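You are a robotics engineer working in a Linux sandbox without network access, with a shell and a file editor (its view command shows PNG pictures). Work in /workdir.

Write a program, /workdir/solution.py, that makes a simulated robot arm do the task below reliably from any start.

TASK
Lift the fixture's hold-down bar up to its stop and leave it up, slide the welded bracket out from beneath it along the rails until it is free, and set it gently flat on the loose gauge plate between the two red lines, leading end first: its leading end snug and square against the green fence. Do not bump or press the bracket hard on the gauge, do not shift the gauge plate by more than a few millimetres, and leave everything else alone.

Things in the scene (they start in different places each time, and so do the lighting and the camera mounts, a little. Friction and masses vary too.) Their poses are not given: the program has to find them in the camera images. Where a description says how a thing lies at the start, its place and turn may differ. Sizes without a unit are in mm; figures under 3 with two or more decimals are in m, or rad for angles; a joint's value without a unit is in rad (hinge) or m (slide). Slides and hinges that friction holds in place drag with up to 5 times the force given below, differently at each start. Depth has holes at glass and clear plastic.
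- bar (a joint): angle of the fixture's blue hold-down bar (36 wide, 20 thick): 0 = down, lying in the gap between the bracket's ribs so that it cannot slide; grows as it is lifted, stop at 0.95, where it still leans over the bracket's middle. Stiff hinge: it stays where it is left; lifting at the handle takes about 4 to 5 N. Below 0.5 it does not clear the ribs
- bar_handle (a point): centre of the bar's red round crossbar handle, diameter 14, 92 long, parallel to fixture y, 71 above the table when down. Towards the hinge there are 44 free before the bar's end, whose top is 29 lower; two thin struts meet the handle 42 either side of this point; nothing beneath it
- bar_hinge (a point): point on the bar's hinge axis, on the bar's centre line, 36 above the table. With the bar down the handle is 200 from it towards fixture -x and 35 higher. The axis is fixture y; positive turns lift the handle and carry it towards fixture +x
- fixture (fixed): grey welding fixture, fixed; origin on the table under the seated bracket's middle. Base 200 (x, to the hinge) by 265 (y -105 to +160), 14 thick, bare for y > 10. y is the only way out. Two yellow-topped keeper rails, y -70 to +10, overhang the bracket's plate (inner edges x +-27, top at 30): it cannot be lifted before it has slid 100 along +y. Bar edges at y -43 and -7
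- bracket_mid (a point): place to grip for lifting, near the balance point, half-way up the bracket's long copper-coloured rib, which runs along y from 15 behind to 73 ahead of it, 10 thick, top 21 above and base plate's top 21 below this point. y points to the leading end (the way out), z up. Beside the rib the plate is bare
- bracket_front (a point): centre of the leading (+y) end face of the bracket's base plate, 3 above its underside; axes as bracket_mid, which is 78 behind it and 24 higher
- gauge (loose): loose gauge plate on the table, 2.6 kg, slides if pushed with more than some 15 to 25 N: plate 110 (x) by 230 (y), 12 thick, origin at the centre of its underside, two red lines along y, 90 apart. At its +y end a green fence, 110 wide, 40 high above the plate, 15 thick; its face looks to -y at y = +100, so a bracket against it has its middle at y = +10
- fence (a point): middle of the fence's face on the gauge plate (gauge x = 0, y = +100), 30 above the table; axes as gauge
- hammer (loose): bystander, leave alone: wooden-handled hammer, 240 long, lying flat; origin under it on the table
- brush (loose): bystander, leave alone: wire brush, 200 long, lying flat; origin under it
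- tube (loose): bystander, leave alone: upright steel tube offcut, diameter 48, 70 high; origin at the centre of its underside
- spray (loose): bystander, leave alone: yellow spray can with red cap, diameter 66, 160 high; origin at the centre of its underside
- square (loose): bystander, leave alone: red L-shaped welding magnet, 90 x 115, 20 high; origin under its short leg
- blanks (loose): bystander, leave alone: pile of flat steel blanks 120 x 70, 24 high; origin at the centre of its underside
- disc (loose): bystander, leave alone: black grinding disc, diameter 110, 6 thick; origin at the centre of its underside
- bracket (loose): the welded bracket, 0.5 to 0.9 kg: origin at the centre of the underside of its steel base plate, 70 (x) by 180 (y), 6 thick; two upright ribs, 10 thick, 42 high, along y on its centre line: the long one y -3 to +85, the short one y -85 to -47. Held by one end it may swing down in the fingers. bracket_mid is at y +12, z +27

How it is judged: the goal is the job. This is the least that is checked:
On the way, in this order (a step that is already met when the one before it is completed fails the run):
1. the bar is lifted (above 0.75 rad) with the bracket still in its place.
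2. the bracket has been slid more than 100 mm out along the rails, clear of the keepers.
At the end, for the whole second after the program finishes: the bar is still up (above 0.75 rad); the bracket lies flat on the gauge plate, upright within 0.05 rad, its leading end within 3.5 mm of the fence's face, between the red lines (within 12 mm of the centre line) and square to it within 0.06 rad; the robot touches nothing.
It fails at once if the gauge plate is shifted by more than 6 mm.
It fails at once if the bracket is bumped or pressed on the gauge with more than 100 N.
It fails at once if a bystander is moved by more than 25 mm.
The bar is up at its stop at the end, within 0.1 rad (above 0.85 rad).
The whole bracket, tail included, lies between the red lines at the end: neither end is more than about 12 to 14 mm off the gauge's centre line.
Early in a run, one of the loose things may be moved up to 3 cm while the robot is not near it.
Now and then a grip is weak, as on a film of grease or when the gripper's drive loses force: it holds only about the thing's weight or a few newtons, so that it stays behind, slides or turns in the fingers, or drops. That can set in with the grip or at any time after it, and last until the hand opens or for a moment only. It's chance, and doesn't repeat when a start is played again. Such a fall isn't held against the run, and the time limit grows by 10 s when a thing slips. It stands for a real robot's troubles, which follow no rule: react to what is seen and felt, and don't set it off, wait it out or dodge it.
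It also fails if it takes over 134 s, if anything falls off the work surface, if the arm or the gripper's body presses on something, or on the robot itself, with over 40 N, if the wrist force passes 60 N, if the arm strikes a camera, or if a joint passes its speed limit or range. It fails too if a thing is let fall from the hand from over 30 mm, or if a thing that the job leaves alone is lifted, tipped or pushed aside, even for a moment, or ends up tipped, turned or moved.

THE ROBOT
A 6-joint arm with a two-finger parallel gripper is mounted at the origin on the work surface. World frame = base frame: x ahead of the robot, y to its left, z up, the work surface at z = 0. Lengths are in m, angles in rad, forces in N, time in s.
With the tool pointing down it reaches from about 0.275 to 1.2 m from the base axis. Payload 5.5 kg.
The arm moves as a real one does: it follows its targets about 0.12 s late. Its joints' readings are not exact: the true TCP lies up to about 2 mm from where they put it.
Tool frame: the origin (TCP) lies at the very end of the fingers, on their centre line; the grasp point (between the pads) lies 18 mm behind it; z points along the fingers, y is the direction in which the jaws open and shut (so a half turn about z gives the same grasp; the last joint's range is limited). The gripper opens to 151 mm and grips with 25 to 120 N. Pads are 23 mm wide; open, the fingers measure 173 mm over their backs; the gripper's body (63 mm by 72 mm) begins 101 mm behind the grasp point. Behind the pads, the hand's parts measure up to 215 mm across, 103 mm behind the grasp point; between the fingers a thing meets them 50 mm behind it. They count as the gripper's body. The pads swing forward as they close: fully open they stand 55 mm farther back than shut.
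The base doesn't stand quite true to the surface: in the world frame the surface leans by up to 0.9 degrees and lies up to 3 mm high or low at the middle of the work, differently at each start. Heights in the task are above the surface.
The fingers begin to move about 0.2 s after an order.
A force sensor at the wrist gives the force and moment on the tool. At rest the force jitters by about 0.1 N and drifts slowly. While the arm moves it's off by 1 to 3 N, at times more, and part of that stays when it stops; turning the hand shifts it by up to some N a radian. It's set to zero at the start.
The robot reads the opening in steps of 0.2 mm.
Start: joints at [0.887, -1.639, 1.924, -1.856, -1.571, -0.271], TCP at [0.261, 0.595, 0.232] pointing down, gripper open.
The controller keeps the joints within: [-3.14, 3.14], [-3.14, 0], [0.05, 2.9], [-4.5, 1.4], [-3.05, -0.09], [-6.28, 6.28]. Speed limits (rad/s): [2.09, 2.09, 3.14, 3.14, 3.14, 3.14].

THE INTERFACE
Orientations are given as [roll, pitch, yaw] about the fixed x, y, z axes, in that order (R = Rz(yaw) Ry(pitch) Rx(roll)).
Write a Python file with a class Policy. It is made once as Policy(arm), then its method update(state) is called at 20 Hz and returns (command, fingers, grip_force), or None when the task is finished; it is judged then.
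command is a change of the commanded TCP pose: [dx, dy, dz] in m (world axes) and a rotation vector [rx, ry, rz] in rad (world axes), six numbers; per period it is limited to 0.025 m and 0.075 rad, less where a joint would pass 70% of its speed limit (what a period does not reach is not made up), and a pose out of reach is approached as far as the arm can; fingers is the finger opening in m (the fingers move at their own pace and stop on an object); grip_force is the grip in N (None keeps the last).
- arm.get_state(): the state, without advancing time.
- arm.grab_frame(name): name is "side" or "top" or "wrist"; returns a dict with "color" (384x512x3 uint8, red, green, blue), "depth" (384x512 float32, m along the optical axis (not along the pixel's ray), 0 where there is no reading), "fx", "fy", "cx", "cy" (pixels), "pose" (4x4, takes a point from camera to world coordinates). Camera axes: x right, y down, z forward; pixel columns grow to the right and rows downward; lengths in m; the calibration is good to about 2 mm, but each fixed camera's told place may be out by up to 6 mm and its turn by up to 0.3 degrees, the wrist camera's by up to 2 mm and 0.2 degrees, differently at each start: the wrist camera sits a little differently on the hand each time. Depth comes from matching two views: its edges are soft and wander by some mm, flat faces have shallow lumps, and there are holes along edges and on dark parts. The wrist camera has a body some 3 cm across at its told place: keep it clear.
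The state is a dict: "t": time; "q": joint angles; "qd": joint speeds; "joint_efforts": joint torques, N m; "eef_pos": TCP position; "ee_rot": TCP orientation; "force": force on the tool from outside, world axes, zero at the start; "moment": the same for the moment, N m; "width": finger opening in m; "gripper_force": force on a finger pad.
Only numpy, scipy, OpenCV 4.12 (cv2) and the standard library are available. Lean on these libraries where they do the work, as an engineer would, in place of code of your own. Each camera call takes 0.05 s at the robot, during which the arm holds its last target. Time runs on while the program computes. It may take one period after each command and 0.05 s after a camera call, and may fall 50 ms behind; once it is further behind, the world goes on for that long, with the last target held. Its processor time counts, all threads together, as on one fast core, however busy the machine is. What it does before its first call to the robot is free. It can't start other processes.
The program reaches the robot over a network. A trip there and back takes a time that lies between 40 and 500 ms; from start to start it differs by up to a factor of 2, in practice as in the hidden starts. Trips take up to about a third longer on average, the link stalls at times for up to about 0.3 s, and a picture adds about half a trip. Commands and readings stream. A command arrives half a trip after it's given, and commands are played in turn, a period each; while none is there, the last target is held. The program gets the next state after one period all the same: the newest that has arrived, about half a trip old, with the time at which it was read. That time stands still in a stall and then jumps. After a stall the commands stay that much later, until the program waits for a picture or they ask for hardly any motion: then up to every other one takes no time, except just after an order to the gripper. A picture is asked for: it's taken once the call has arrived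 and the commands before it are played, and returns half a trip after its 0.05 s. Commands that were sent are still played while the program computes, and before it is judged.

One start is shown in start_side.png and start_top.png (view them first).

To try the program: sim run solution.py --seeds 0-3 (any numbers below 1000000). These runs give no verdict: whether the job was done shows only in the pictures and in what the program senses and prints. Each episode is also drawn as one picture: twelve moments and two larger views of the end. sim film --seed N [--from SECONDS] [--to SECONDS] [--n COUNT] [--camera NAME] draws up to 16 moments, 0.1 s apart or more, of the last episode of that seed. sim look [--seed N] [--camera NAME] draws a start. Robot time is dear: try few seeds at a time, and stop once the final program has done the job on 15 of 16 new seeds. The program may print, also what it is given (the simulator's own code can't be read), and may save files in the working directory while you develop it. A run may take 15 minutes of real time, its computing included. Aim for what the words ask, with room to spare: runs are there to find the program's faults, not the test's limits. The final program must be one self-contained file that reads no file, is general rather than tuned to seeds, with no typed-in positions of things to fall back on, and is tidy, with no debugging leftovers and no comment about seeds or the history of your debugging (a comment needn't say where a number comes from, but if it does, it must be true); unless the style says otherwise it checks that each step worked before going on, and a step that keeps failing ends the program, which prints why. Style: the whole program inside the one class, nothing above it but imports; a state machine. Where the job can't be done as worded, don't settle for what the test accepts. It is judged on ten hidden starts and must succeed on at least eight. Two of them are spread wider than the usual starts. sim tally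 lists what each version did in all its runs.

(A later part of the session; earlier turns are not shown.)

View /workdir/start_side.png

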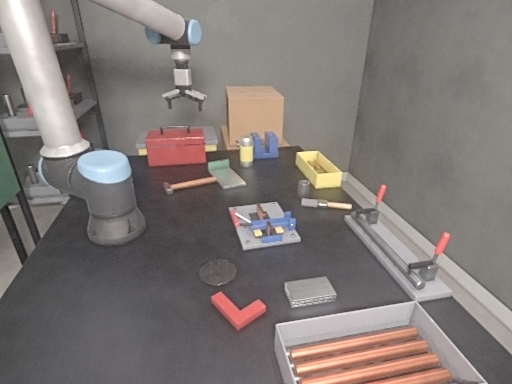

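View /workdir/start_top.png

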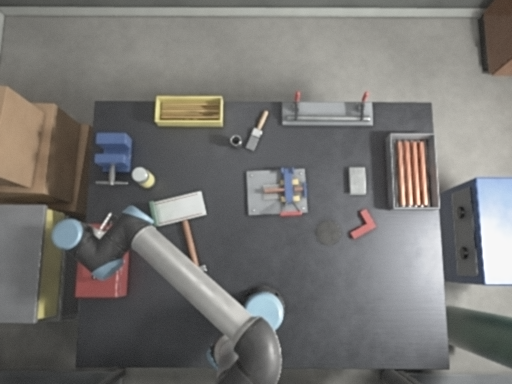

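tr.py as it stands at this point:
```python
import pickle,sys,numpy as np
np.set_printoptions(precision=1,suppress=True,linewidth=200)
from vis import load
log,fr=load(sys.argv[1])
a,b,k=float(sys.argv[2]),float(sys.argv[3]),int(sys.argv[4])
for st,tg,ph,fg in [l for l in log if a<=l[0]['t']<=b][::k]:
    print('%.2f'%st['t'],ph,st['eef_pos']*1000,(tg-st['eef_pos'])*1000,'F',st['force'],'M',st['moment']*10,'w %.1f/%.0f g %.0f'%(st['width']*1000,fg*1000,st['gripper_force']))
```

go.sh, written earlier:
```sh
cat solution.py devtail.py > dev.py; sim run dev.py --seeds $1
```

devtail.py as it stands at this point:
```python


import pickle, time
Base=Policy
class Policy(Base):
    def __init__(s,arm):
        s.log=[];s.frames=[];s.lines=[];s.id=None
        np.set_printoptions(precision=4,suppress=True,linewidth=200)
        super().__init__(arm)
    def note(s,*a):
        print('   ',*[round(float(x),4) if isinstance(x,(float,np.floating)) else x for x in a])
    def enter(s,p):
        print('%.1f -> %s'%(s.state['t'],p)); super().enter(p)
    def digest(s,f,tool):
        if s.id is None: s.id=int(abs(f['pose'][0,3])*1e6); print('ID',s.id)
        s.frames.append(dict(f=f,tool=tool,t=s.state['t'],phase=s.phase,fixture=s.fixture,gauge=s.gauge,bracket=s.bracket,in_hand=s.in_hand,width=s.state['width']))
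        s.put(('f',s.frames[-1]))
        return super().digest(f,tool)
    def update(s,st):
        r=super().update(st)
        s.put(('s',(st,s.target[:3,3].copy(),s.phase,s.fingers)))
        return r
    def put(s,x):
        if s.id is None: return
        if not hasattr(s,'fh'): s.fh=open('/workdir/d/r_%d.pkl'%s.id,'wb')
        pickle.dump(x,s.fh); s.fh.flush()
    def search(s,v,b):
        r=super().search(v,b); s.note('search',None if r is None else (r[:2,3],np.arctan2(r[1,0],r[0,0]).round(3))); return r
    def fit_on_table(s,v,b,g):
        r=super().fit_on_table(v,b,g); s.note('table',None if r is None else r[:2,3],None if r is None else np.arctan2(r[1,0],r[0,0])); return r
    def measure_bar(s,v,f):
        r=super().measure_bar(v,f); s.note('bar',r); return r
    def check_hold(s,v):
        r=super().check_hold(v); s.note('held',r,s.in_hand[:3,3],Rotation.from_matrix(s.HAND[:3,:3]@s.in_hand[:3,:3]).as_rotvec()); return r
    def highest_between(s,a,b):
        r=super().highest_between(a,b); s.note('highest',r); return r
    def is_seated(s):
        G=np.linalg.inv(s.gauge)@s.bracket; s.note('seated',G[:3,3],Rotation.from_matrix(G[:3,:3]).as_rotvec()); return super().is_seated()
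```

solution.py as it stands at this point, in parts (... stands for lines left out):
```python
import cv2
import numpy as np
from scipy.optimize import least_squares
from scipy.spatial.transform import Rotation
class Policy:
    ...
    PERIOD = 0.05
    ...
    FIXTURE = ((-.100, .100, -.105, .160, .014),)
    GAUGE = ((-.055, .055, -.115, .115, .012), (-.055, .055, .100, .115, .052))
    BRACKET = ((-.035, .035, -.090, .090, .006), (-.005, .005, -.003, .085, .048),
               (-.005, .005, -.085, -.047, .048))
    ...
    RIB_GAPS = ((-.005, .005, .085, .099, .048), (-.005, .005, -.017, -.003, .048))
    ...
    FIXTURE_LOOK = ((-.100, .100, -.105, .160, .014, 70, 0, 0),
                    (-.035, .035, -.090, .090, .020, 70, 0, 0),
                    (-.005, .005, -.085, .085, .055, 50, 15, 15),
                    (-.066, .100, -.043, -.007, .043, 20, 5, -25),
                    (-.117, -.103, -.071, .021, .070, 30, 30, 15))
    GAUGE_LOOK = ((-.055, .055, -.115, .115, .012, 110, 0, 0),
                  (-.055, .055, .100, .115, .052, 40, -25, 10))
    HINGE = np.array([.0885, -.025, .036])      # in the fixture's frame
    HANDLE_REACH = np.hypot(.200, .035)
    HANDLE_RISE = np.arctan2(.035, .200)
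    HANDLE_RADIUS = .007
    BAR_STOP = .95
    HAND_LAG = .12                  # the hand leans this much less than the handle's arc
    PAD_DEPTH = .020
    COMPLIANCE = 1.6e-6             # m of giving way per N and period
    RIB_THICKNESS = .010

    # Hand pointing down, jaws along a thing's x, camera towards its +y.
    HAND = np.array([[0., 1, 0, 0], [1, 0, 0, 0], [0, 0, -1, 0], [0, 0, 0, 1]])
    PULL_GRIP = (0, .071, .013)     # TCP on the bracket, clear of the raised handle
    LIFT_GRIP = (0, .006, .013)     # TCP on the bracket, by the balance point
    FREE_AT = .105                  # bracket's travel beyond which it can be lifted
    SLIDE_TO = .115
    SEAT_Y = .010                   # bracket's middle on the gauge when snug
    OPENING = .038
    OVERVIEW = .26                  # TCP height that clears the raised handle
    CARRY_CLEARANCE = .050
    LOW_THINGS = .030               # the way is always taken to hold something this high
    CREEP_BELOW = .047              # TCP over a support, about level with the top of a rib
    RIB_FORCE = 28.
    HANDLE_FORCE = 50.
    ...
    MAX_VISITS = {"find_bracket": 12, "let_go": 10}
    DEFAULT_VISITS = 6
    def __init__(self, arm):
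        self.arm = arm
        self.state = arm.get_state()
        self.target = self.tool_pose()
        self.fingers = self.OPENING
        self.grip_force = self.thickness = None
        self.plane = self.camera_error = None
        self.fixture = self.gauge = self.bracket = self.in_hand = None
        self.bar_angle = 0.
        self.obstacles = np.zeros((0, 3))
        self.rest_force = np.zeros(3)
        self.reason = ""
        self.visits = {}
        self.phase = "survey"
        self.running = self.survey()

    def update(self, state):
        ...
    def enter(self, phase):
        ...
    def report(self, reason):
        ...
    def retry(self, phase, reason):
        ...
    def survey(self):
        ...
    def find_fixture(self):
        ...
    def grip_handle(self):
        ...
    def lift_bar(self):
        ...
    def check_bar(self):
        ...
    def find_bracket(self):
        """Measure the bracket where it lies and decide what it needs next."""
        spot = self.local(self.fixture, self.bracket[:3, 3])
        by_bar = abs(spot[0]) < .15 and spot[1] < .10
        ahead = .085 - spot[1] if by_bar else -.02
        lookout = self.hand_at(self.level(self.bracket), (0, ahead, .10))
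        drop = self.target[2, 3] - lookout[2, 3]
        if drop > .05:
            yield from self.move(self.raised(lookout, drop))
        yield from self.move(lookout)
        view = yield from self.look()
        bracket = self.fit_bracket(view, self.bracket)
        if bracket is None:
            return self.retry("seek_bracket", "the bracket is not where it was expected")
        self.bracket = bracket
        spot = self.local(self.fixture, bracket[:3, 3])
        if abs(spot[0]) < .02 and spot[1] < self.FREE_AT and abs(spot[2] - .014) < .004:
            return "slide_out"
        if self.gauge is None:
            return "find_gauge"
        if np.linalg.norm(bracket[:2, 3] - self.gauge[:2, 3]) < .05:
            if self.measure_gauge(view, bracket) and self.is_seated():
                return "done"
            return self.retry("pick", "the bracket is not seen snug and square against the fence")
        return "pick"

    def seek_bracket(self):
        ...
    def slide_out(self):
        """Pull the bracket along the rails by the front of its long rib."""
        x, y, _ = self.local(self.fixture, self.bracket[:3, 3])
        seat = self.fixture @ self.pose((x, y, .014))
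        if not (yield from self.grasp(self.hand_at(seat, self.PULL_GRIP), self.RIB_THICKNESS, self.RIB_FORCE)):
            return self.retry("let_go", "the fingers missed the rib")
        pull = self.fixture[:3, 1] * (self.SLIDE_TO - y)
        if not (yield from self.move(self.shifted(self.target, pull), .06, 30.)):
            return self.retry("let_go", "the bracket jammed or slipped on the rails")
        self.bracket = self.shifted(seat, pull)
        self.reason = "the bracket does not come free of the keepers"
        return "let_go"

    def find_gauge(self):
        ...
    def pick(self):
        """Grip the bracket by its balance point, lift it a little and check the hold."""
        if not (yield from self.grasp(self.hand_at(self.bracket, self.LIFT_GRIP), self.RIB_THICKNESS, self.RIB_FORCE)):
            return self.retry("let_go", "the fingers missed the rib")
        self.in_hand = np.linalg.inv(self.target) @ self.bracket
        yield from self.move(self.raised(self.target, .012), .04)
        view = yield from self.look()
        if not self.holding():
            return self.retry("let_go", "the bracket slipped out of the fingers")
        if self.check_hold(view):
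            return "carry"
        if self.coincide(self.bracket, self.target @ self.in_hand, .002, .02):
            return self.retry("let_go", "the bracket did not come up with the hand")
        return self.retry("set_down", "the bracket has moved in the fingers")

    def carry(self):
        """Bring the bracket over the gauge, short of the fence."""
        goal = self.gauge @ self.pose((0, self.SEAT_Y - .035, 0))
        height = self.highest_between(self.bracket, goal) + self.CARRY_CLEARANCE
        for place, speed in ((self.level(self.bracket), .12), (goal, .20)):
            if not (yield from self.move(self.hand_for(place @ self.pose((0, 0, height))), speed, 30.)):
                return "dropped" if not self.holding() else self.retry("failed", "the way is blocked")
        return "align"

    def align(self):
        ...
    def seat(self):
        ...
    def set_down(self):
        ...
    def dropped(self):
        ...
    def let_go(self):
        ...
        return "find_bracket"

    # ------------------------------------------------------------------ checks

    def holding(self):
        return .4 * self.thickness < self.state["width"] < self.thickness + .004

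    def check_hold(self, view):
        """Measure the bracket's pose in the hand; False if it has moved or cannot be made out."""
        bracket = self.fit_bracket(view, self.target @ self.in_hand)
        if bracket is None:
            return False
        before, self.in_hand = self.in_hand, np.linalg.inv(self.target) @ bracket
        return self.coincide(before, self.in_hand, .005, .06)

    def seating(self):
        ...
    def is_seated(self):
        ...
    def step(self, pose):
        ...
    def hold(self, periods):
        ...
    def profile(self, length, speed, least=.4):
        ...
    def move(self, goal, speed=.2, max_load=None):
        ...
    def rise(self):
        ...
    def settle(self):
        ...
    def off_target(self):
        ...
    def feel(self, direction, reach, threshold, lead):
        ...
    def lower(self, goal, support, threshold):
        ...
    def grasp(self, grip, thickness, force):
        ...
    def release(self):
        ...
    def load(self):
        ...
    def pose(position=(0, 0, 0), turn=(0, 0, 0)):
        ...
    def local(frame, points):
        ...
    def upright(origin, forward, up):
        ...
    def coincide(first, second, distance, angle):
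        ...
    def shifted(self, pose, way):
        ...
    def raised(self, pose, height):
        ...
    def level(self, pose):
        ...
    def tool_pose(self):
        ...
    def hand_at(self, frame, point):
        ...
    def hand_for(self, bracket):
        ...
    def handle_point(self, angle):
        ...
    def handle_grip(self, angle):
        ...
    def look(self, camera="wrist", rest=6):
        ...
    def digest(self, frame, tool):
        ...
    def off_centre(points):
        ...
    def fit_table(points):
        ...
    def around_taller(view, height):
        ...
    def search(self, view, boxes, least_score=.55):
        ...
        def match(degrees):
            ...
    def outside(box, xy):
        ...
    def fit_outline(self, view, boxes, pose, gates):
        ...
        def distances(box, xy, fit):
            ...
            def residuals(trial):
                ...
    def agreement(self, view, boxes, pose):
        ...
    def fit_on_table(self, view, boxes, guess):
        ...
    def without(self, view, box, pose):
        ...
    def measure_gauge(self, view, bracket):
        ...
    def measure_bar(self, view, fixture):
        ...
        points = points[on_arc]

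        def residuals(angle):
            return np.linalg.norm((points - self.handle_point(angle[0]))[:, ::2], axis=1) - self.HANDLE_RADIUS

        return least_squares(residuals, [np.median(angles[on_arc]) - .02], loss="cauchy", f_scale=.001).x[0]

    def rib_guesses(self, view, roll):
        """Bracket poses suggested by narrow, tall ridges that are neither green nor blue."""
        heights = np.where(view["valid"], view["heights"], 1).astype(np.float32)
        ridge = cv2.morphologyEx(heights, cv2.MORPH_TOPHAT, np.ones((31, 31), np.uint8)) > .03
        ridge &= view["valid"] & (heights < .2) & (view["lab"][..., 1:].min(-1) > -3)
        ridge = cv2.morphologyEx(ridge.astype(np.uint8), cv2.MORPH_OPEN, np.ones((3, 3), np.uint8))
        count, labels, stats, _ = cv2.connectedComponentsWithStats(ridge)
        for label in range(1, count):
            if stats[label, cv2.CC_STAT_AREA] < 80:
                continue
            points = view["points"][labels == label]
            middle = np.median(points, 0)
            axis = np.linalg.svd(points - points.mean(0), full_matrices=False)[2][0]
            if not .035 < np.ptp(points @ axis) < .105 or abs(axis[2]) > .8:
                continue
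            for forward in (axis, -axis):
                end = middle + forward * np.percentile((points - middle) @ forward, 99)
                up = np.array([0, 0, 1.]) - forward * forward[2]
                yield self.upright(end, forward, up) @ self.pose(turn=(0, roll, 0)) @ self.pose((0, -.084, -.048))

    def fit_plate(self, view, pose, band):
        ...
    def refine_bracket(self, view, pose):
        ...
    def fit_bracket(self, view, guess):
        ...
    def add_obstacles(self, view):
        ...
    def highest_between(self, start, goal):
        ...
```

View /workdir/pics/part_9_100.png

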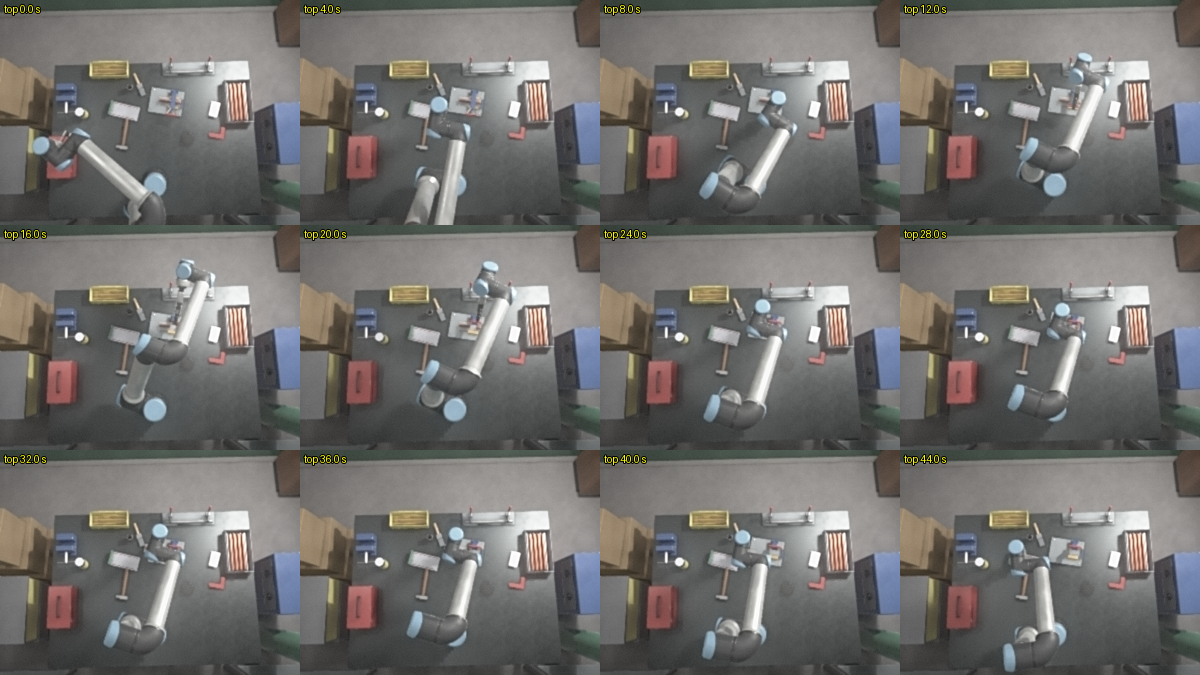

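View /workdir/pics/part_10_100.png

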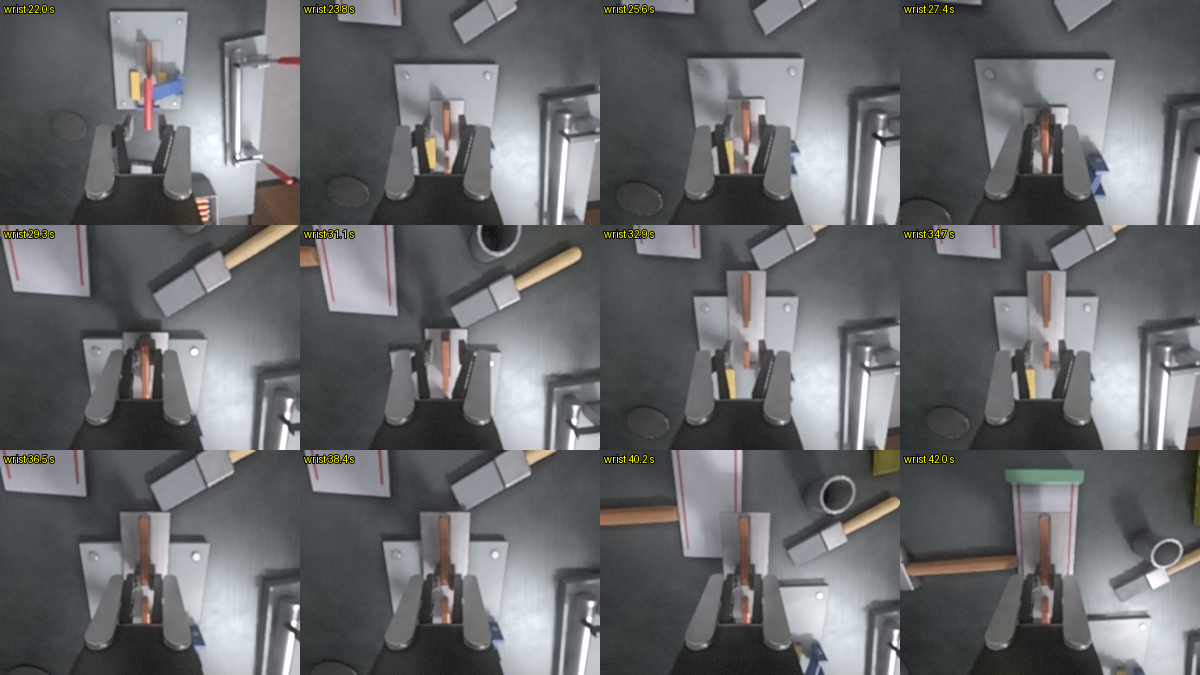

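```bash
cd /workdir; mkdir -p L; time (for s in $(seq 300 459); do p=$(sim look --seed $s --camera top | awk '{print $2}'); mv $p L/$s.png; done); cat > lane.py <<'E'
import cv2,numpy as np,glob
out=[]
for f in sorted(glob.glob('L/*.png')):
    im=cv2.imread(f);lab=cv2.cvtColor(im,cv2.COLOR_BGR2LAB).astype(float);lab-=np.median(lab[250:330,330:420].reshape(-1,3),0)
    roi=np.zeros(im.shape[:2],bool);roi[140:240,250:375]=1
    b=(roi&(lab[...,2]<-14)).astype(np.uint8);N,L,S,C=cv2.connectedComponentsWithStats(b);i=1+np.argmax(S[1:,4])
    y,x=np.nonzero(L==i);q=np.c_[x,y].astype(float);c=q.mean(0)
    y,x=np.nonzero(lab[...,1]>22);r=np.c_[x,y].astype(float);d=np.linalg.norm(r-c,axis=1);r=r[(d<36)&(r[:,1]>c[1]+18)&(abs(r[:,0]-c[0])<20)]
    h=r.mean(0);ex=(c-h)/np.linalg.norm(c-h);ey=np.array([ex[1],-ex[0]]);k=1/4.3
    o=h+ex*111*k+ey*25*k
    X,Y=np.meshgrid(np.arange(-130,130,2.),np.arange(280,60,-2.));P=o+X[...,None]*ex*k+Y[...,None]*ey*k
    w=cv2.remap(im,P[...,0].astype('f4'),P[...,1].astype('f4'),cv2.INTER_CUBIC);g=w.mean(2)
    m=(abs(X)<42)&(Y>172)&(Y<215);sc=np.sum(np.abs(g[m]-np.median(g[(Y>172)]))>22)
    cv2.rectangle(w,(47,int((280-205)/2)),(83,60),(0,255,255),1);w=cv2.resize(w,None,fx=1.7,fy=1.7);cv2.putText(w,f[2:5],(2,180),0,.6,(0,0,255),2);out.append((sc,f,w))
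out.sort(key=lambda t:-t[0]);o=[t[2] for t in out[:48]]
cv2.imwrite('m.png',np.vstack([np.hstack(o[i:i+8]) for i in range(0,48,8)]))
E
python3 lane.py
```

View /workdir/m.png

```text

real	3m47.453s
user	0m4.617s
sys	0m1.305s
/workdir/lane.py:9: RuntimeWarning: Mean of empty slice.
  h=r.mean(0);ex=(c-h)/np.linalg.norm(c-h);ey=np.array([ex[1],-ex[0]]);k=1/4.3
numpy/_core/_methods.py:136: RuntimeWarning: invalid value encountered in divide
  ret = um.true_divide(
```

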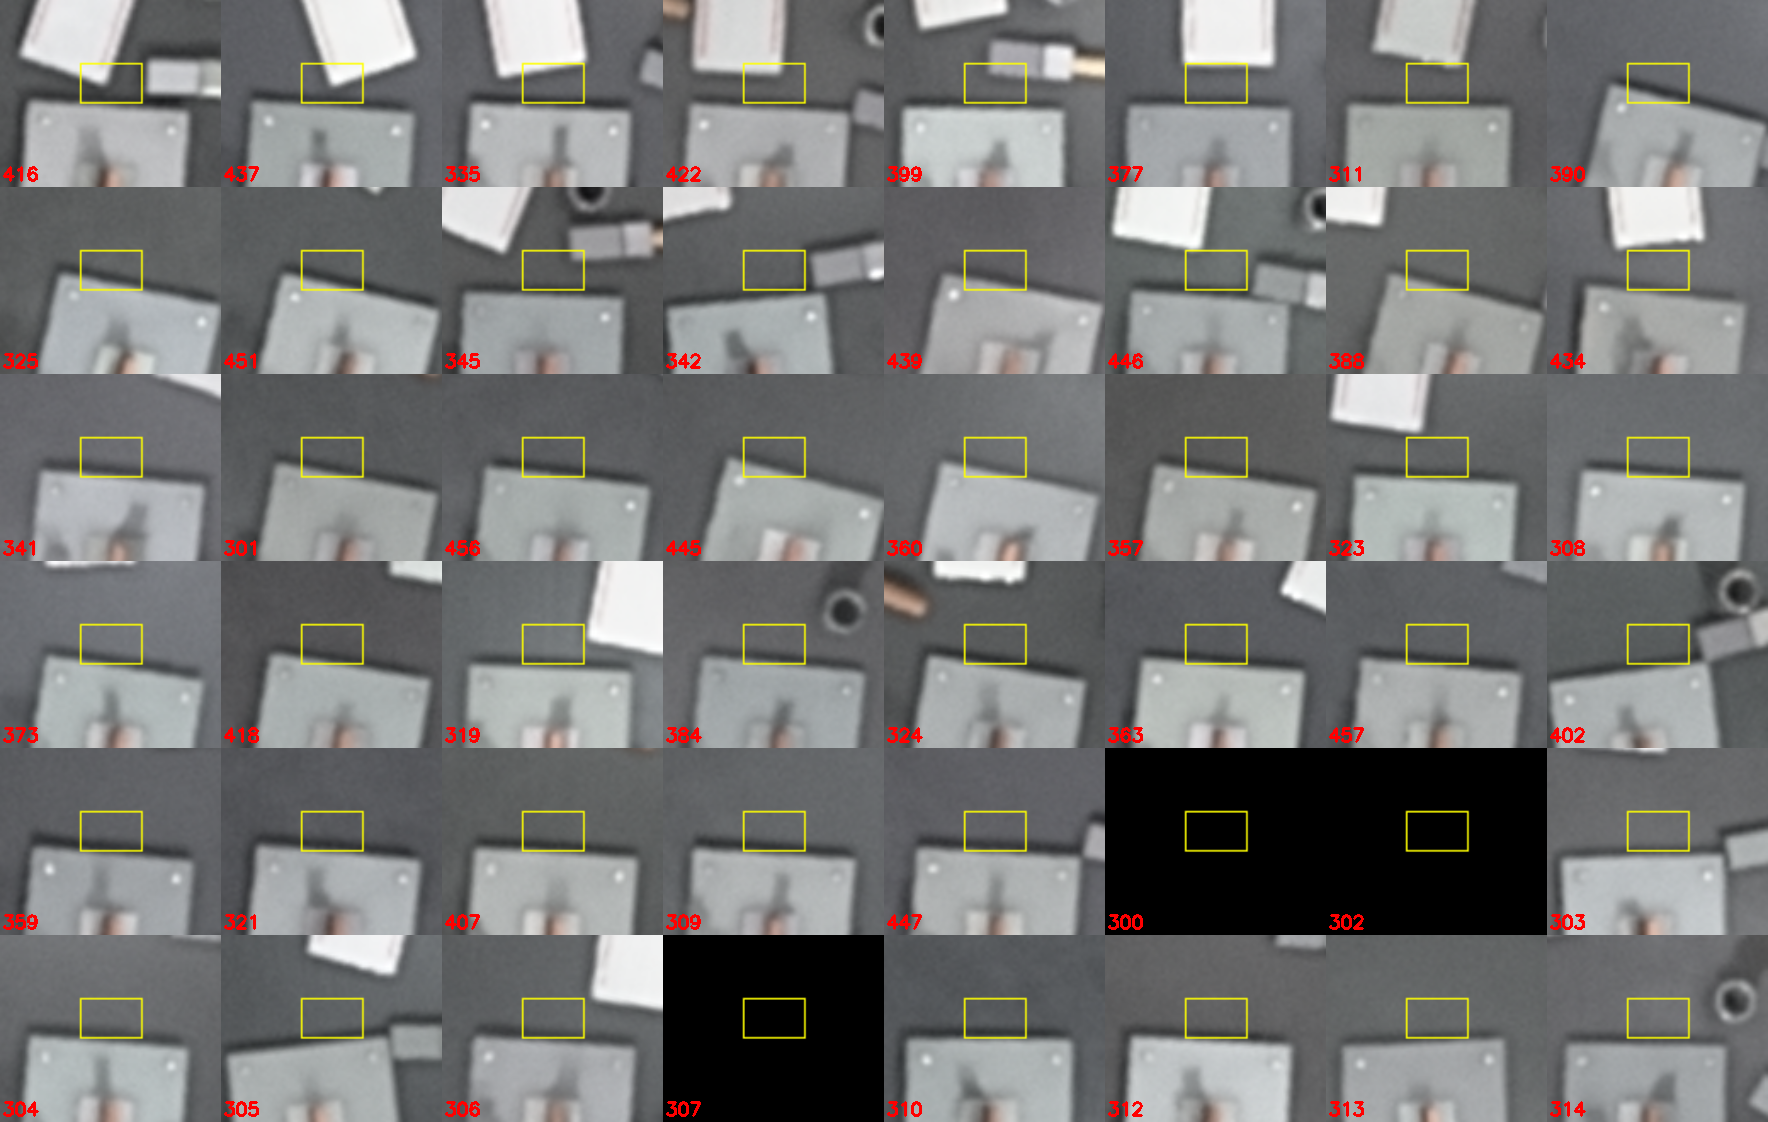

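```bash
cd /workdir; python3 - <<'E'
s=open('solution.py').read()
def rep(a,b):
    global s
    assert s.count(a)==1,(a,s.count(a)); s=s.replace(a,b)
rep('''        spot = self.local(self.fixture, bracket[:3, 3])
        if abs(spot[0]) < .02 and spot[1] < self.FREE_AT and abs(spot[2] - .014) < .004:
            return "slide_out"
''','''        if self.in_rails():
            if self.room is None:
                self.room, self.nose_up = self.measure_exit(view)
            if self.local(self.fixture, bracket[:3, 3])[1] < self.room - .005:
                return "slide_out"
''')
rep("(self.SLIDE_TO - y)","(self.room - y)")
rep('''        """Pull the bracket along the rails by the front of its long rib."""''','''        """Pull the bracket along the rails by the front of its long rib, as far as there is room."""''')
rep('''        self.in_hand = np.linalg.inv(self.target) @ self.bracket
''','''        self.in_hand = np.linalg.inv(self.target) @ self.bracket
        if self.in_rails():
            return "ease_out"
''')
rep('''    def carry(self):''','''    def ease_out(self):
        """Finish the slide with the tail on the base and the nose raised over what lies in the way."""
        x, y, _ = self.tail()
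        if self.nose_up > .15 or self.nose_up * (self.KEEPERS_END - y) > .002:
            return self.retry("failed", "something blocks the way out of the fixture")
        for along in (y, self.KEEPERS_END + .010):
            goal = self.fixture @ self.pose((x, along, .0145), (self.nose_up, 0, 0)) @ self.pose((0, .09, 0))
            if not ((yield from self.move(self.hand_for(goal), .03, 25.))
                    and self.check_hold((yield from self.look()))
                    and self.coincide(goal, self.target @ self.in_hand, .003, .025)):
                return self.retry("let_go", "the bracket jammed or slipped on the rails")
            self.bracket = goal
        return "carry"

    def carry(self):''')
rep('''    def check_hold(''','''    def tail(self):
        """The middle of the bracket's rear lower edge, in the fixture's frame."""
        return self.local(self.fixture, (self.bracket @ [0, -.09, 0, 1])[:3])

    def in_rails(self):
        x, y, z = self.tail()
        return abs(x) < .02 and y < self.KEEPERS_END + .005 and z < .02

    def check_hold(''')
rep('''    def rib_guesses(''','''    def measure_exit(self, view):
        """How far the bracket can slide lying flat, and the pitch that lifts its nose over what stops it."""
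        x, y, z = np.moveaxis(self.local(self.fixture, view["points"]), -1, 0)
        lane = view["valid"] & (np.abs(x) < .042) & (y > .16) & (y < self.SLIDE_TO + .095) & (z > .015)
        lane = cv2.morphologyEx(lane.astype(np.uint8), cv2.MORPH_OPEN, np.ones((3, 3), np.uint8)) > 0
        if not lane.any():
            return self.SLIDE_TO, 0.
        return max(y[lane].min() - .095, .068), (z[lane].max() - .014 + .005) / .18

    def rib_guesses(''')
rep('''    FREE_AT = .105                  # bracket's travel beyond which it can be lifted
    SLIDE_TO = .115
''','''    KEEPERS_END = .010              # along the fixture's y
    SLIDE_TO = .115                 # bracket's travel when nothing lies in the way
''')
rep("        self.bar_angle = 0.\n","        self.room = self.nose_up = None\n        self.bar_angle = 0.\n")
open('solution.py','w').write(s)
open('devtail.py','a').write('''    def measure_exit(s,v):
        r=super().measure_exit(v); s.note('exit',*r); return r
''')
E
grep -n FREE_AT solution.py; bash go.sh 100 | sed -n '1,2p;14,42p;$p'; bash go.sh 399 | sed -n '1,2p;14,60p'; sim tally | tail -1
```

```text
seed 100: stopped at 33.41 s: the program stopped with an error, or used up its computing time (33.41 s, 1.07 s of it while the program computed)
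  peaks (forces smoothed over 0.04 s; joint_speed as a share of its limit): {'wrist_N': 26.85, 'joint_speed': 0.36}
    ID 203430
        search (array([ 0.6167, -0.1507]), np.float64(-0.14))
    0.6 -> find_fixture
        table [ 0.6103 -0.1403] -0.1828
        bar 0.0308
    5.7 -> grip_handle
    8.7 -> lift_bar
    17.3 -> check_bar
        bar 0.9449
    21.3 -> find_bracket
        exit 0.1051 0.0583
    24.4 -> slide_out
    29.2 -> let_go
    30.4 -> find_bracket
    32.2 -> find_gauge
seed 100 drawn, picture: /workdir/pics/film_48_100.png
1 run
1 run
seed 399: stopped at 32.42 s: the program stopped with an error, or used up its computing time (32.42 s, 1.08 s of it while the program computed)
  peaks (forces smoothed over 0.04 s; joint_speed as a share of its limit): {'wrist_N': 27.76, 'joint_speed': 0.36}
    ID 183588
        search (array([ 0.6017, -0.101 ]), np.float64(-0.105))
    0.6 -> find_fixture
        table [ 0.5977 -0.102 ] -0.1416
        bar 0.03
    5.4 -> grip_handle
    8.3 -> lift_bar
    16.6 -> check_bar
        bar 0.9453
    20.4 -> find_bracket
        exit 0.1105 0.0556
    23.4 -> slide_out
    28.3 -> let_go
    29.6 -> find_bracket
    31.4 -> find_gauge
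seed 399 drawn, picture: /workdir/pics/film_49_399.png
1 run
The program as it stands hasn't run.
```

```bash
cd /workdir; sed -i 's/def search(s,v,b):/def search(s,v,b,*a):/; s/super().search(v,b)/super().search(v,b,*a)/' devtail.py; bash go.sh 100 | sed -n '1,2p;14,60p'; sim tally | grep -v "^The" | tail -1; python3 tr.py 203430 36 44 4 | grep -E "ease|carry"
(cat solution.py devtail.py; cat <<'E'
    def measure_exit(s,v): return .070,.058
E
) > devf.py; sim run devf.py --seeds 416 | sed -n '1,4p;14,60p' | tee o.txt;  sim tally | grep -v "^The" | tail -1; python3 tr.py $(grep ID o.txt | awk '{print $2}') 30 46 4 | grep -E "ease"
```

```text
seed 100: ran (65.47 s, 2.59 s of it while the program computed)
  peaks (forces smoothed over 0.04 s; joint_speed as a share of its limit): {'wrist_N': 26.85, 'joint_speed': 0.36}
        exit 0.1051 0.0583
    24.4 -> slide_out
    29.2 -> let_go
    30.4 -> find_bracket
    32.2 -> find_gauge
        search (array([0.5474, 0.2171]), np.float64(-0.244))
    33.2 -> pick
    36.5 -> ease_out
        held True [-0.0065 -0.0009  0.0139] [-0.001   0.0015  0.0007]
        held True [-0.0058 -0.0011  0.014 ] [0.0019 0.0041 0.0002]
    39.6 -> carry
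        highest 0.03
    41.9 -> align
        held True [-0.006  -0.0012  0.014 ] [ 0.0008  0.0027 -0.0038]
        table [0.5469 0.2214] -0.2534
        held True [-0.0058 -0.001   0.0139] [ 0.0013  0.0011 -0.0015]
        table [0.5468 0.2217] -0.2528
        held True [-0.0059 -0.0011  0.0139] [ 0.0015  0.0018 -0.0015]
        table [0.5471 0.2216] -0.2549
    55.5 -> seat
    61.1 -> let_go
    62.3 -> find_bracket
        table [0.5474 0.2227] -0.2556
        seated [0.0013 0.0097 0.0118] [-0.0006 -0.002   0.0047]
    63.8 -> done
    Done: bar at 0.945 rad; bracket 0.3 mm from the fence, 1.7 mm off the centre line, 0.005 rad off square.
seed 100 drawn, picture: /workdir/pics/film_50_100.png
1 run
version 19, dev.py: 1 runs, on seeds 100; peak wrist force 27 N, highest fall 0 mm, largest shift of a thing to be left alone 1 mm
36.62 ease_out [630.9 -32.8  23.9] [-0.1 -0.3  2.1] F [0.3 0.2 2.3] M [ 0.8  0.8 -0. ] w 8.8/0 g 30
36.79 ease_out [630.9 -32.8  23.9] [-0.1 -0.8  5.6] F [0.1 0.2 2.4] M [ 0.8  0.7 -0. ] w 8.8/0 g 30
37.02 ease_out [630.9 -32.8  23.9] [-0.1 -0.9  6.1] F [0.3 0.3 2.5] M [0.7 0.9 0. ] w 8.8/0 g 30
37.23 ease_out [630.3 -32.6  24.2] [ 0.7 -0.5  5.9] F [-0.1  0.2 -5.9] M [-1.1 -0.4  0.4] w 8.8/0 g 29
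38.29 ease_out [630.3 -33.5  29.5] [2.  4.1 1.1] F [ 0.   0.2 -6.4] M [-4.1  0.2  0.1] w 8.8/0 g 28
38.42 ease_out [630.3 -33.5  29.5] [2.7 6.5 1.4] F [ 0.1 -0.  -6.3] M [-4.2  0.1  0. ] w 8.8/0 g 28
38.71 ease_out [630.3 -33.2  29.5] [2.6 6.2 1.4] F [-0.1 -0.4 -6.3] M [-4.9  0.7  0.1] w 8.8/0 g 28
39.77 carry [632.3 -26.7  30.3] [ 0.8 -0.2 11.3] F [ 0.   0.3 -7.1] M [-3.3  0.4  0. ] w 8.8/0 g 28
40.01 carry [632.3 -26.7  30.3] [ 1.1 -0.  33.2] F [-0.   0.3 -7.2] M [-3.3  0.4 -0. ] w 8.8/0 g 28
40.23 carry [632.3 -26.7  30.3] [ 1.5  0.1 54.6] F [ 0.2  0.  -7.2] M [-3.4  0.4  0. ] w 8.8/0 g 28
40.40 carry [632.1 -26.7  33.6] [ 0.1  4.2 57.1] F [ 0.6 -0.  -8.6] M [-3.7  0.7  0.1] w 8.8/0 g 28
40.55 carry [632.4 -26.7  46.7] [-9.1 26.7 44. ] F [ 0.3  0.2 -7.8] M [-2.4  0.2  0.1] w 8.8/0 g 28
40.81 carry [633.1 -26.5  74.8] [-23.  60.  16.] F [ 0.3  0.3 -6.3] M [-0.6 -0.1  0. ] w 8.8/0 g 28
41.00 carry [633.5 -26.4  87.7] [-37.3  94.9   3.1] F [-0.1 -0.1 -7.2] M [-0.   0.   0.1] w 8.8/0 g 28
41.16 carry [632.  -22.8  90. ] [-49.6 126.2   0.9] F [ 0.4 -1.3 -6.1] M [-2.7 -1.4  0.1] w 8.8/0 g 28
41.42 carry [619.9   7.4  90.1] [-51.5 130.9   0.9] F [ 0.3 -2.1 -6.4] M [-1.1 -0.7  0.1] w 8.8/0 g 28
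41.59 carry [608.8  35.5  90.2] [-53.6 136.4   0.9] F [ 0.2 -0.4 -6.6] M [ 0.1 -0.2  0. ] w 8.8/0 g 28
41.82 carry [593.3  74.6  90.2] [-47.  119.7   0.8] F [ 1.1 -1.3 -7.7] M [ 0.2 -0.2  0.1] w 8.8/0 g 28
seed 416: ran (66.58 s, 2.67 s of it while the program computed)
  peaks (forces smoothed over 0.04 s; joint_speed as a share of its limit): {'wrist_N': 27.46, 'joint_speed': 0.36}
  printed:
    ID 211065
    24.8 -> slide_out
    28.8 -> let_go
    30.2 -> find_bracket
    31.7 -> find_gauge
        search (array([0.5865, 0.1456]), np.float64(-0.279))
    32.8 -> pick
    36.4 -> ease_out
        held True [-0.0062 -0.0005  0.0138] [-0.005  -0.0014  0.0001]
        held True [-0.0062 -0.0007  0.0139] [-0.0022  0.0003  0.0001]
    40.9 -> carry
        highest 0.0321
    42.9 -> align
        held True [-0.0056 -0.0008  0.0142] [ 0.0027 -0.0003 -0.0017]
        table [0.5822 0.1464] -0.2929
        held True [-0.0059 -0.0009  0.0141] [ 0.0006  0.0008 -0.002 ]
        table [0.5822 0.1467] -0.2918
        held True [-0.0062 -0.0009  0.014 ] [ 0.0002  0.0003 -0.0022]
        table [0.5822 0.1468] -0.2914
    56.5 -> seat
    62.1 -> let_go
    63.4 -> find_bracket
        table [0.5825 0.1474] -0.2934
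        seated [0.0008 0.0102 0.0119] [0.0006 0.0026 0.0003]
    64.9 -> done
    Done: bar at 0.948 rad; bracket -0.2 mm from the fence, 0.9 mm off the centre line, 0.003 rad off square.
seed 416 drawn, picture: /workdir/pics/film_51_416.png
1 run
version 20, devf.py: 1 runs, on seeds 416; peak wrist force 28 N, highest fall 0 mm, largest shift of a thing to be left alone 1 mm
36.43 ease_out [607.3 -92.8  24.4] [-0.3 -0.3  1.9] F [0.1 0.  2.6] M [ 1. -0.  0.] w 8.8/0 g 30
36.65 ease_out [607.3 -92.8  24.4] [-0.4 -0.8  5.2] F [-0.2 -0.   2.5] M [0.9 0.1 0. ] w 8.8/0 g 30
36.83 ease_out [607.3 -92.8  24.4] [-0.4 -0.8  5.6] F [-0.  -0.   2.8] M [ 0.9  0.1 -0.2] w 8.8/0 g 30
37.05 ease_out [606.6 -92.5  24.6] [ 0.3 -0.9  5.4] F [-0.1 -0.1 -7. ] M [-1.6 -1.1  0.3] w 8.8/0 g 28
38.14 ease_out [606.3 -93.4  29.4] [0.7 2.6 0.6] F [-0.1 -0.3 -7. ] M [-5.8 -0.6  0.2] w 8.8/0 g 28
38.33 ease_out [606.3 -93.4  29.4] [1.  7.5 0.7] F [-0.1 -0.1 -6.9] M [-5.9 -0.7  0. ] w 8.8/0 g 28
38.56 ease_out [606.3 -93.3  29.4] [ 1.3 13.1  0.8] F [-0.1 -0.2 -6.9] M [-6.  -0.3  0.1] w 8.8/0 g 28
38.73 ease_out [606.4 -92.5  29.4] [ 1.5 18.   0.9] F [-0.3 -0.7 -6.7] M [-6.3 -0.2  0.1] w 8.8/0 g 28
38.91 ease_out [606.5 -89.7  29.5] [ 1.7 20.9  1. ] F [-0.6 -0.4 -6.5] M [-6.1 -0.2  0.1] w 8.8/0 g 28
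39.12 ease_out [606.8 -84.4  29.6] [ 1.7 21.2  1. ] F [ 0.6  0.  -7.6] M [-5.7 -0.3  0. ] w 8.8/0 g 28
39.36 ease_out [607.1 -77.6  29.7] [ 1.7 19.9  1. ] F [-0.1  0.2 -7. ] M [-5.6 -0.4  0.1] w 8.8/0 g 28
39.51 ease_out [607.3 -73.3  29.8] [ 1.7 19.5  1. ] F [-0.3  0.1 -7.2] M [-5.4 -0.4  0.1] w 8.8/0 g 28
39.72 ease_out [607.6 -67.4  29.9] [ 1.4 14.8  0.9] F [-0.1 -0.2 -7.5] M [-5.5 -0.4  0. ] w 8.8/0 g 28
39.94 ease_out [608. -61.  30.] [1.1 8.4 0.8] F [ 0.1 -0.1 -7.7] M [-5.1 -0.4 -0.1] w 8.8/0 g 28
```

```bash
cd /workdir; awk 'length>120' solution.py; grep -n -i -E "seed|debug|note\(" solution.py; sim run solution.py --seeds 399 | grep -v drawn; sim run solution.py --seeds 3000-3007 | grep -v -e drawn -e printed; sim tally | tail -1
```

```text
seed 399: ran (61.83 s, 2.58 s of it while the program computed)
  peaks (forces smoothed over 0.04 s; joint_speed as a share of its limit): {'wrist_N': 28.01, 'joint_speed': 0.36}
  printed:
    Done: bar at 0.945 rad; bracket -0.8 mm from the fence, 0.8 mm off the centre line, 0.004 rad off square.
1 run
seed 3000: ran (66.68 s, 2.74 s of it while the program computed)
  peaks (forces smoothed over 0.04 s; joint_speed as a share of its limit): {'wrist_N': 27.15, 'joint_speed': 0.36}
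    Done: bar at 0.947 rad; bracket -0.2 mm from the fence, 1.1 mm off the centre line, 0.003 rad off square.
seed 3001: ran (64.69 s, 2.73 s of it while the program computed)
  peaks (forces smoothed over 0.04 s; joint_speed as a share of its limit): {'wrist_N': 26.49, 'joint_speed': 0.37}
    Done: bar at 0.946 rad; bracket -0.2 mm from the fence, 1.2 mm off the centre line, 0.001 rad off square.
seed 3002: ran (63.4 s, 2.73 s of it while the program computed)
  peaks (forces smoothed over 0.04 s; joint_speed as a share of its limit): {'wrist_N': 26.71, 'joint_speed': 0.41}
    Done: bar at 0.945 rad; bracket -0.2 mm from the fence, 0.3 mm off the centre line, 0.001 rad off square.
seed 3003: ran (60.62 s, 2.65 s of it while the program computed)
  peaks (forces smoothed over 0.04 s; joint_speed as a share of its limit): {'wrist_N': 27.16, 'joint_speed': 0.37}
    Done: bar at 0.946 rad; bracket -0.2 mm from the fence, 0.4 mm off the centre line, 0.001 rad off square.
seed 3004: ran (73.26 s, 2.75 s of it while the program computed)
  peaks (forces smoothed over 0.04 s; joint_speed as a share of its limit): {'wrist_N': 27.13, 'joint_speed': 0.39}
    39.1 s, pick: the bracket did not come up with the hand
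    Done: bar at 0.946 rad; bracket -0.2 mm from the fence, 1.2 mm off the centre line, 0.001 rad off square.
seed 3005: ran (61.67 s, 2.64 s of it while the program computed)
  peaks (forces smoothed over 0.04 s; joint_speed as a share of its limit): {'wrist_N': 27.07, 'joint_speed': 0.47}
    Done: bar at 0.946 rad; bracket -0.4 mm from the fence, 1.0 mm off the centre line, 0.003 rad off square.
seed 3006: ran (59.25 s, 2.55 s of it while the program computed)
  peaks (forces smoothed over 0.04 s; joint_speed as a share of its limit): {'wrist_N': 29.27, 'joint_speed': 0.49}
    Done: bar at 0.946 rad; bracket -0.5 mm from the fence, 0.9 mm off the centre line, 0.002 rad off square.
seed 3007: ran (65.93 s, 2.56 s of it while the program computed)
  peaks (forces smoothed over 0.04 s; joint_speed as a share of its limit): {'wrist_N': 27.13, 'joint_speed': 0.39}
    Done: bar at 0.948 rad; bracket -0.0 mm from the fence, 1.5 mm off the centre line, 0.004 rad off square.
8 run
version 21, solution.py as it stands: 9 runs, on seeds 399,3000-3007; peak wrist force 29 N, highest fall 0 mm, largest shift of a thing to be left alone 1 mm
```

```bash
cd /workdir; sim run solution.py --seeds 3008-3015 | grep -v -e drawn -e printed; sim tally | tail -1; python3 - <<'E'
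import cv2,glob,numpy as np
fs=sorted(glob.glob('pics/film_*_30??.png'),key=lambda f:f[-8:]);o=[]
for f in fs:
    im=cv2.imread(f);o.append(np.hstack([im[705:975,210:390],cv2.resize(im[790:1000,760:1040],(300,270))]))
cv2.imwrite('m.png',np.vstack([np.hstack(o[i:i+4]) for i in range(0,16,4)]))
E
```

View /workdir/m.png

```text
seed 3008: ran (57.95 s, 2.65 s of it while the program computed)
  peaks (forces smoothed over 0.04 s; joint_speed as a share of its limit): {'wrist_N': 26.84, 'joint_speed': 0.41}
    Done: bar at 0.948 rad; bracket -0.1 mm from the fence, 1.4 mm off the centre line, 0.004 rad off square.
seed 3009: ran (57.43 s, 2.57 s of it while the program computed)
  peaks (forces smoothed over 0.04 s; joint_speed as a share of its limit): {'wrist_N': 27.24, 'joint_speed': 0.37}
    Done: bar at 0.946 rad; bracket -0.5 mm from the fence, 1.1 mm off the centre line, 0.003 rad off square.
seed 3010: ran (75.29 s, 2.95 s of it while the program computed)
  peaks (forces smoothed over 0.04 s; joint_speed as a share of its limit): {'wrist_N': 28.05, 'joint_speed': 0.39}
    37.2 s, pick: the bracket did not come up with the hand
    43.9 s, pick: the bracket did not come up with the hand
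    Done: bar at 0.947 rad; bracket 0.1 mm from the fence, 1.0 mm off the centre line, 0.009 rad off square.
seed 3011: ran (65.35 s, 2.58 s of it while the program computed)
  peaks (forces smoothed over 0.04 s; joint_speed as a share of its limit): {'wrist_N': 28.25, 'joint_speed': 0.38}
    Done: bar at 0.947 rad; bracket -0.2 mm from the fence, 0.9 mm off the centre line, 0.002 rad off square.
seed 3012: ran (62.3 s, 2.66 s of it while the program computed)
  peaks (forces smoothed over 0.04 s; joint_speed as a share of its limit): {'wrist_N': 27.74, 'joint_speed': 0.41}
    Done: bar at 0.944 rad; bracket -0.6 mm from the fence, 1.5 mm off the centre line, 0.005 rad off square.
seed 3013: ran (63.84 s, 2.67 s of it while the program computed)
  peaks (forces smoothed over 0.04 s; joint_speed as a share of its limit): {'wrist_N': 30.02, 'joint_speed': 0.45}
    Done: bar at 0.949 rad; bracket -0.3 mm from the fence, 1.0 mm off the centre line, 0.003 rad off square.
seed 3014: ran (56.7 s, 2.67 s of it while the program computed)
  peaks (forces smoothed over 0.04 s; joint_speed as a share of its limit): {'wrist_N': 27.62, 'joint_speed': 0.38}
    Done: bar at 0.945 rad; bracket -0.2 mm from the fence, 1.0 mm off the centre line, 0.002 rad off square.
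seed 3015: ran (62.34 s, 2.55 s of it while the program computed)
  peaks (forces smoothed over 0.04 s; joint_speed as a share of its limit): {'wrist_N': 26.6, 'joint_speed': 0.45}
    Done: bar at 0.947 rad; bracket -0.3 mm from the fence, 0.6 mm off the centre line, 0.002 rad off square.
8 run
version 21, solution.py as it stands: 17 runs, on seeds 399,3000-3015; peak wrist force 30 N, highest fall 0 mm, largest shift of a thing to be left alone 1 mm
```

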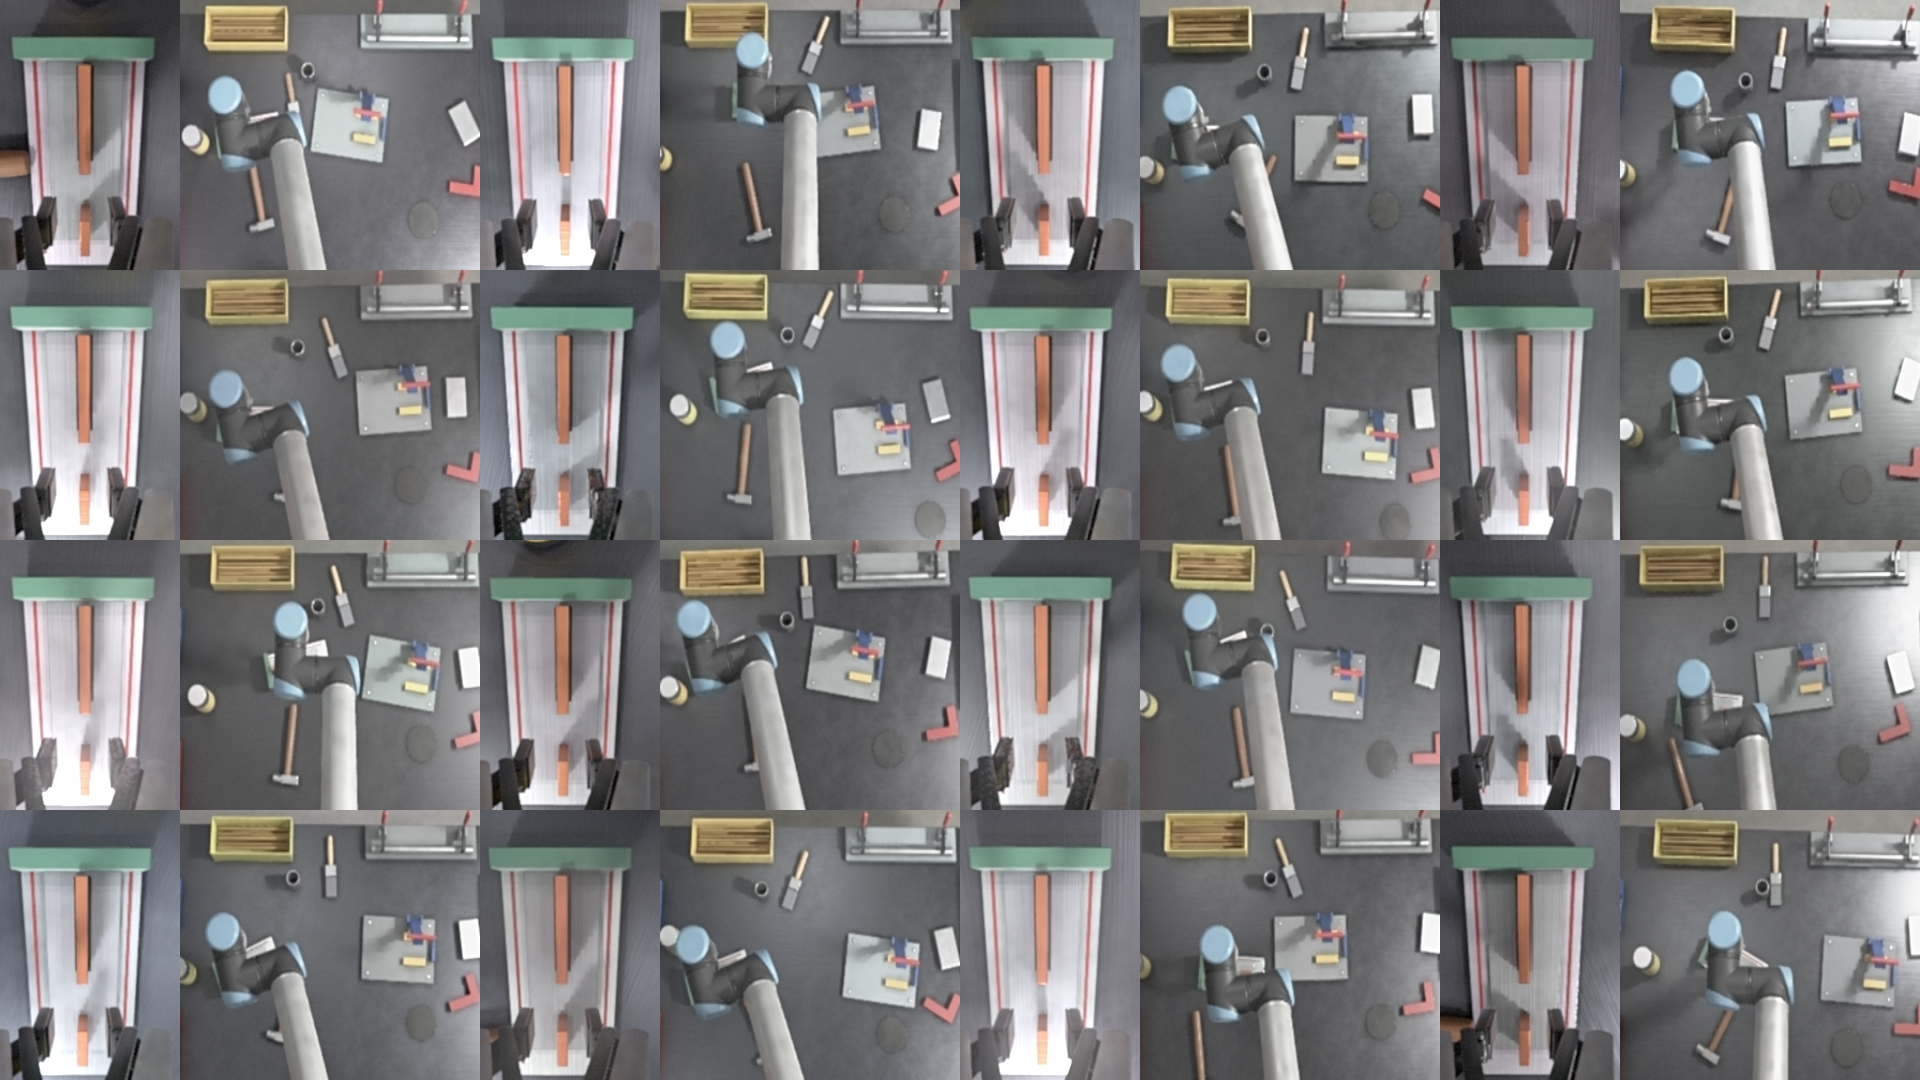

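```bash
cd /workdir; rm -rf L d __pycache__ an1.py dev*.py fault.py fk.py go*.sh lane.py ends.py m*.png o.txt old.py probe?.py t?.py tr.py vis.py; ls; sim tally | tail -1
```

```text
pics
solution.py
start_side.png
start_top.png
version 21, solution.py as it stands: 17 runs, on seeds 399,3000-3015; peak wrist force 30 N, highest fall 0 mm, largest shift of a thing to be left alone 1 mm
```

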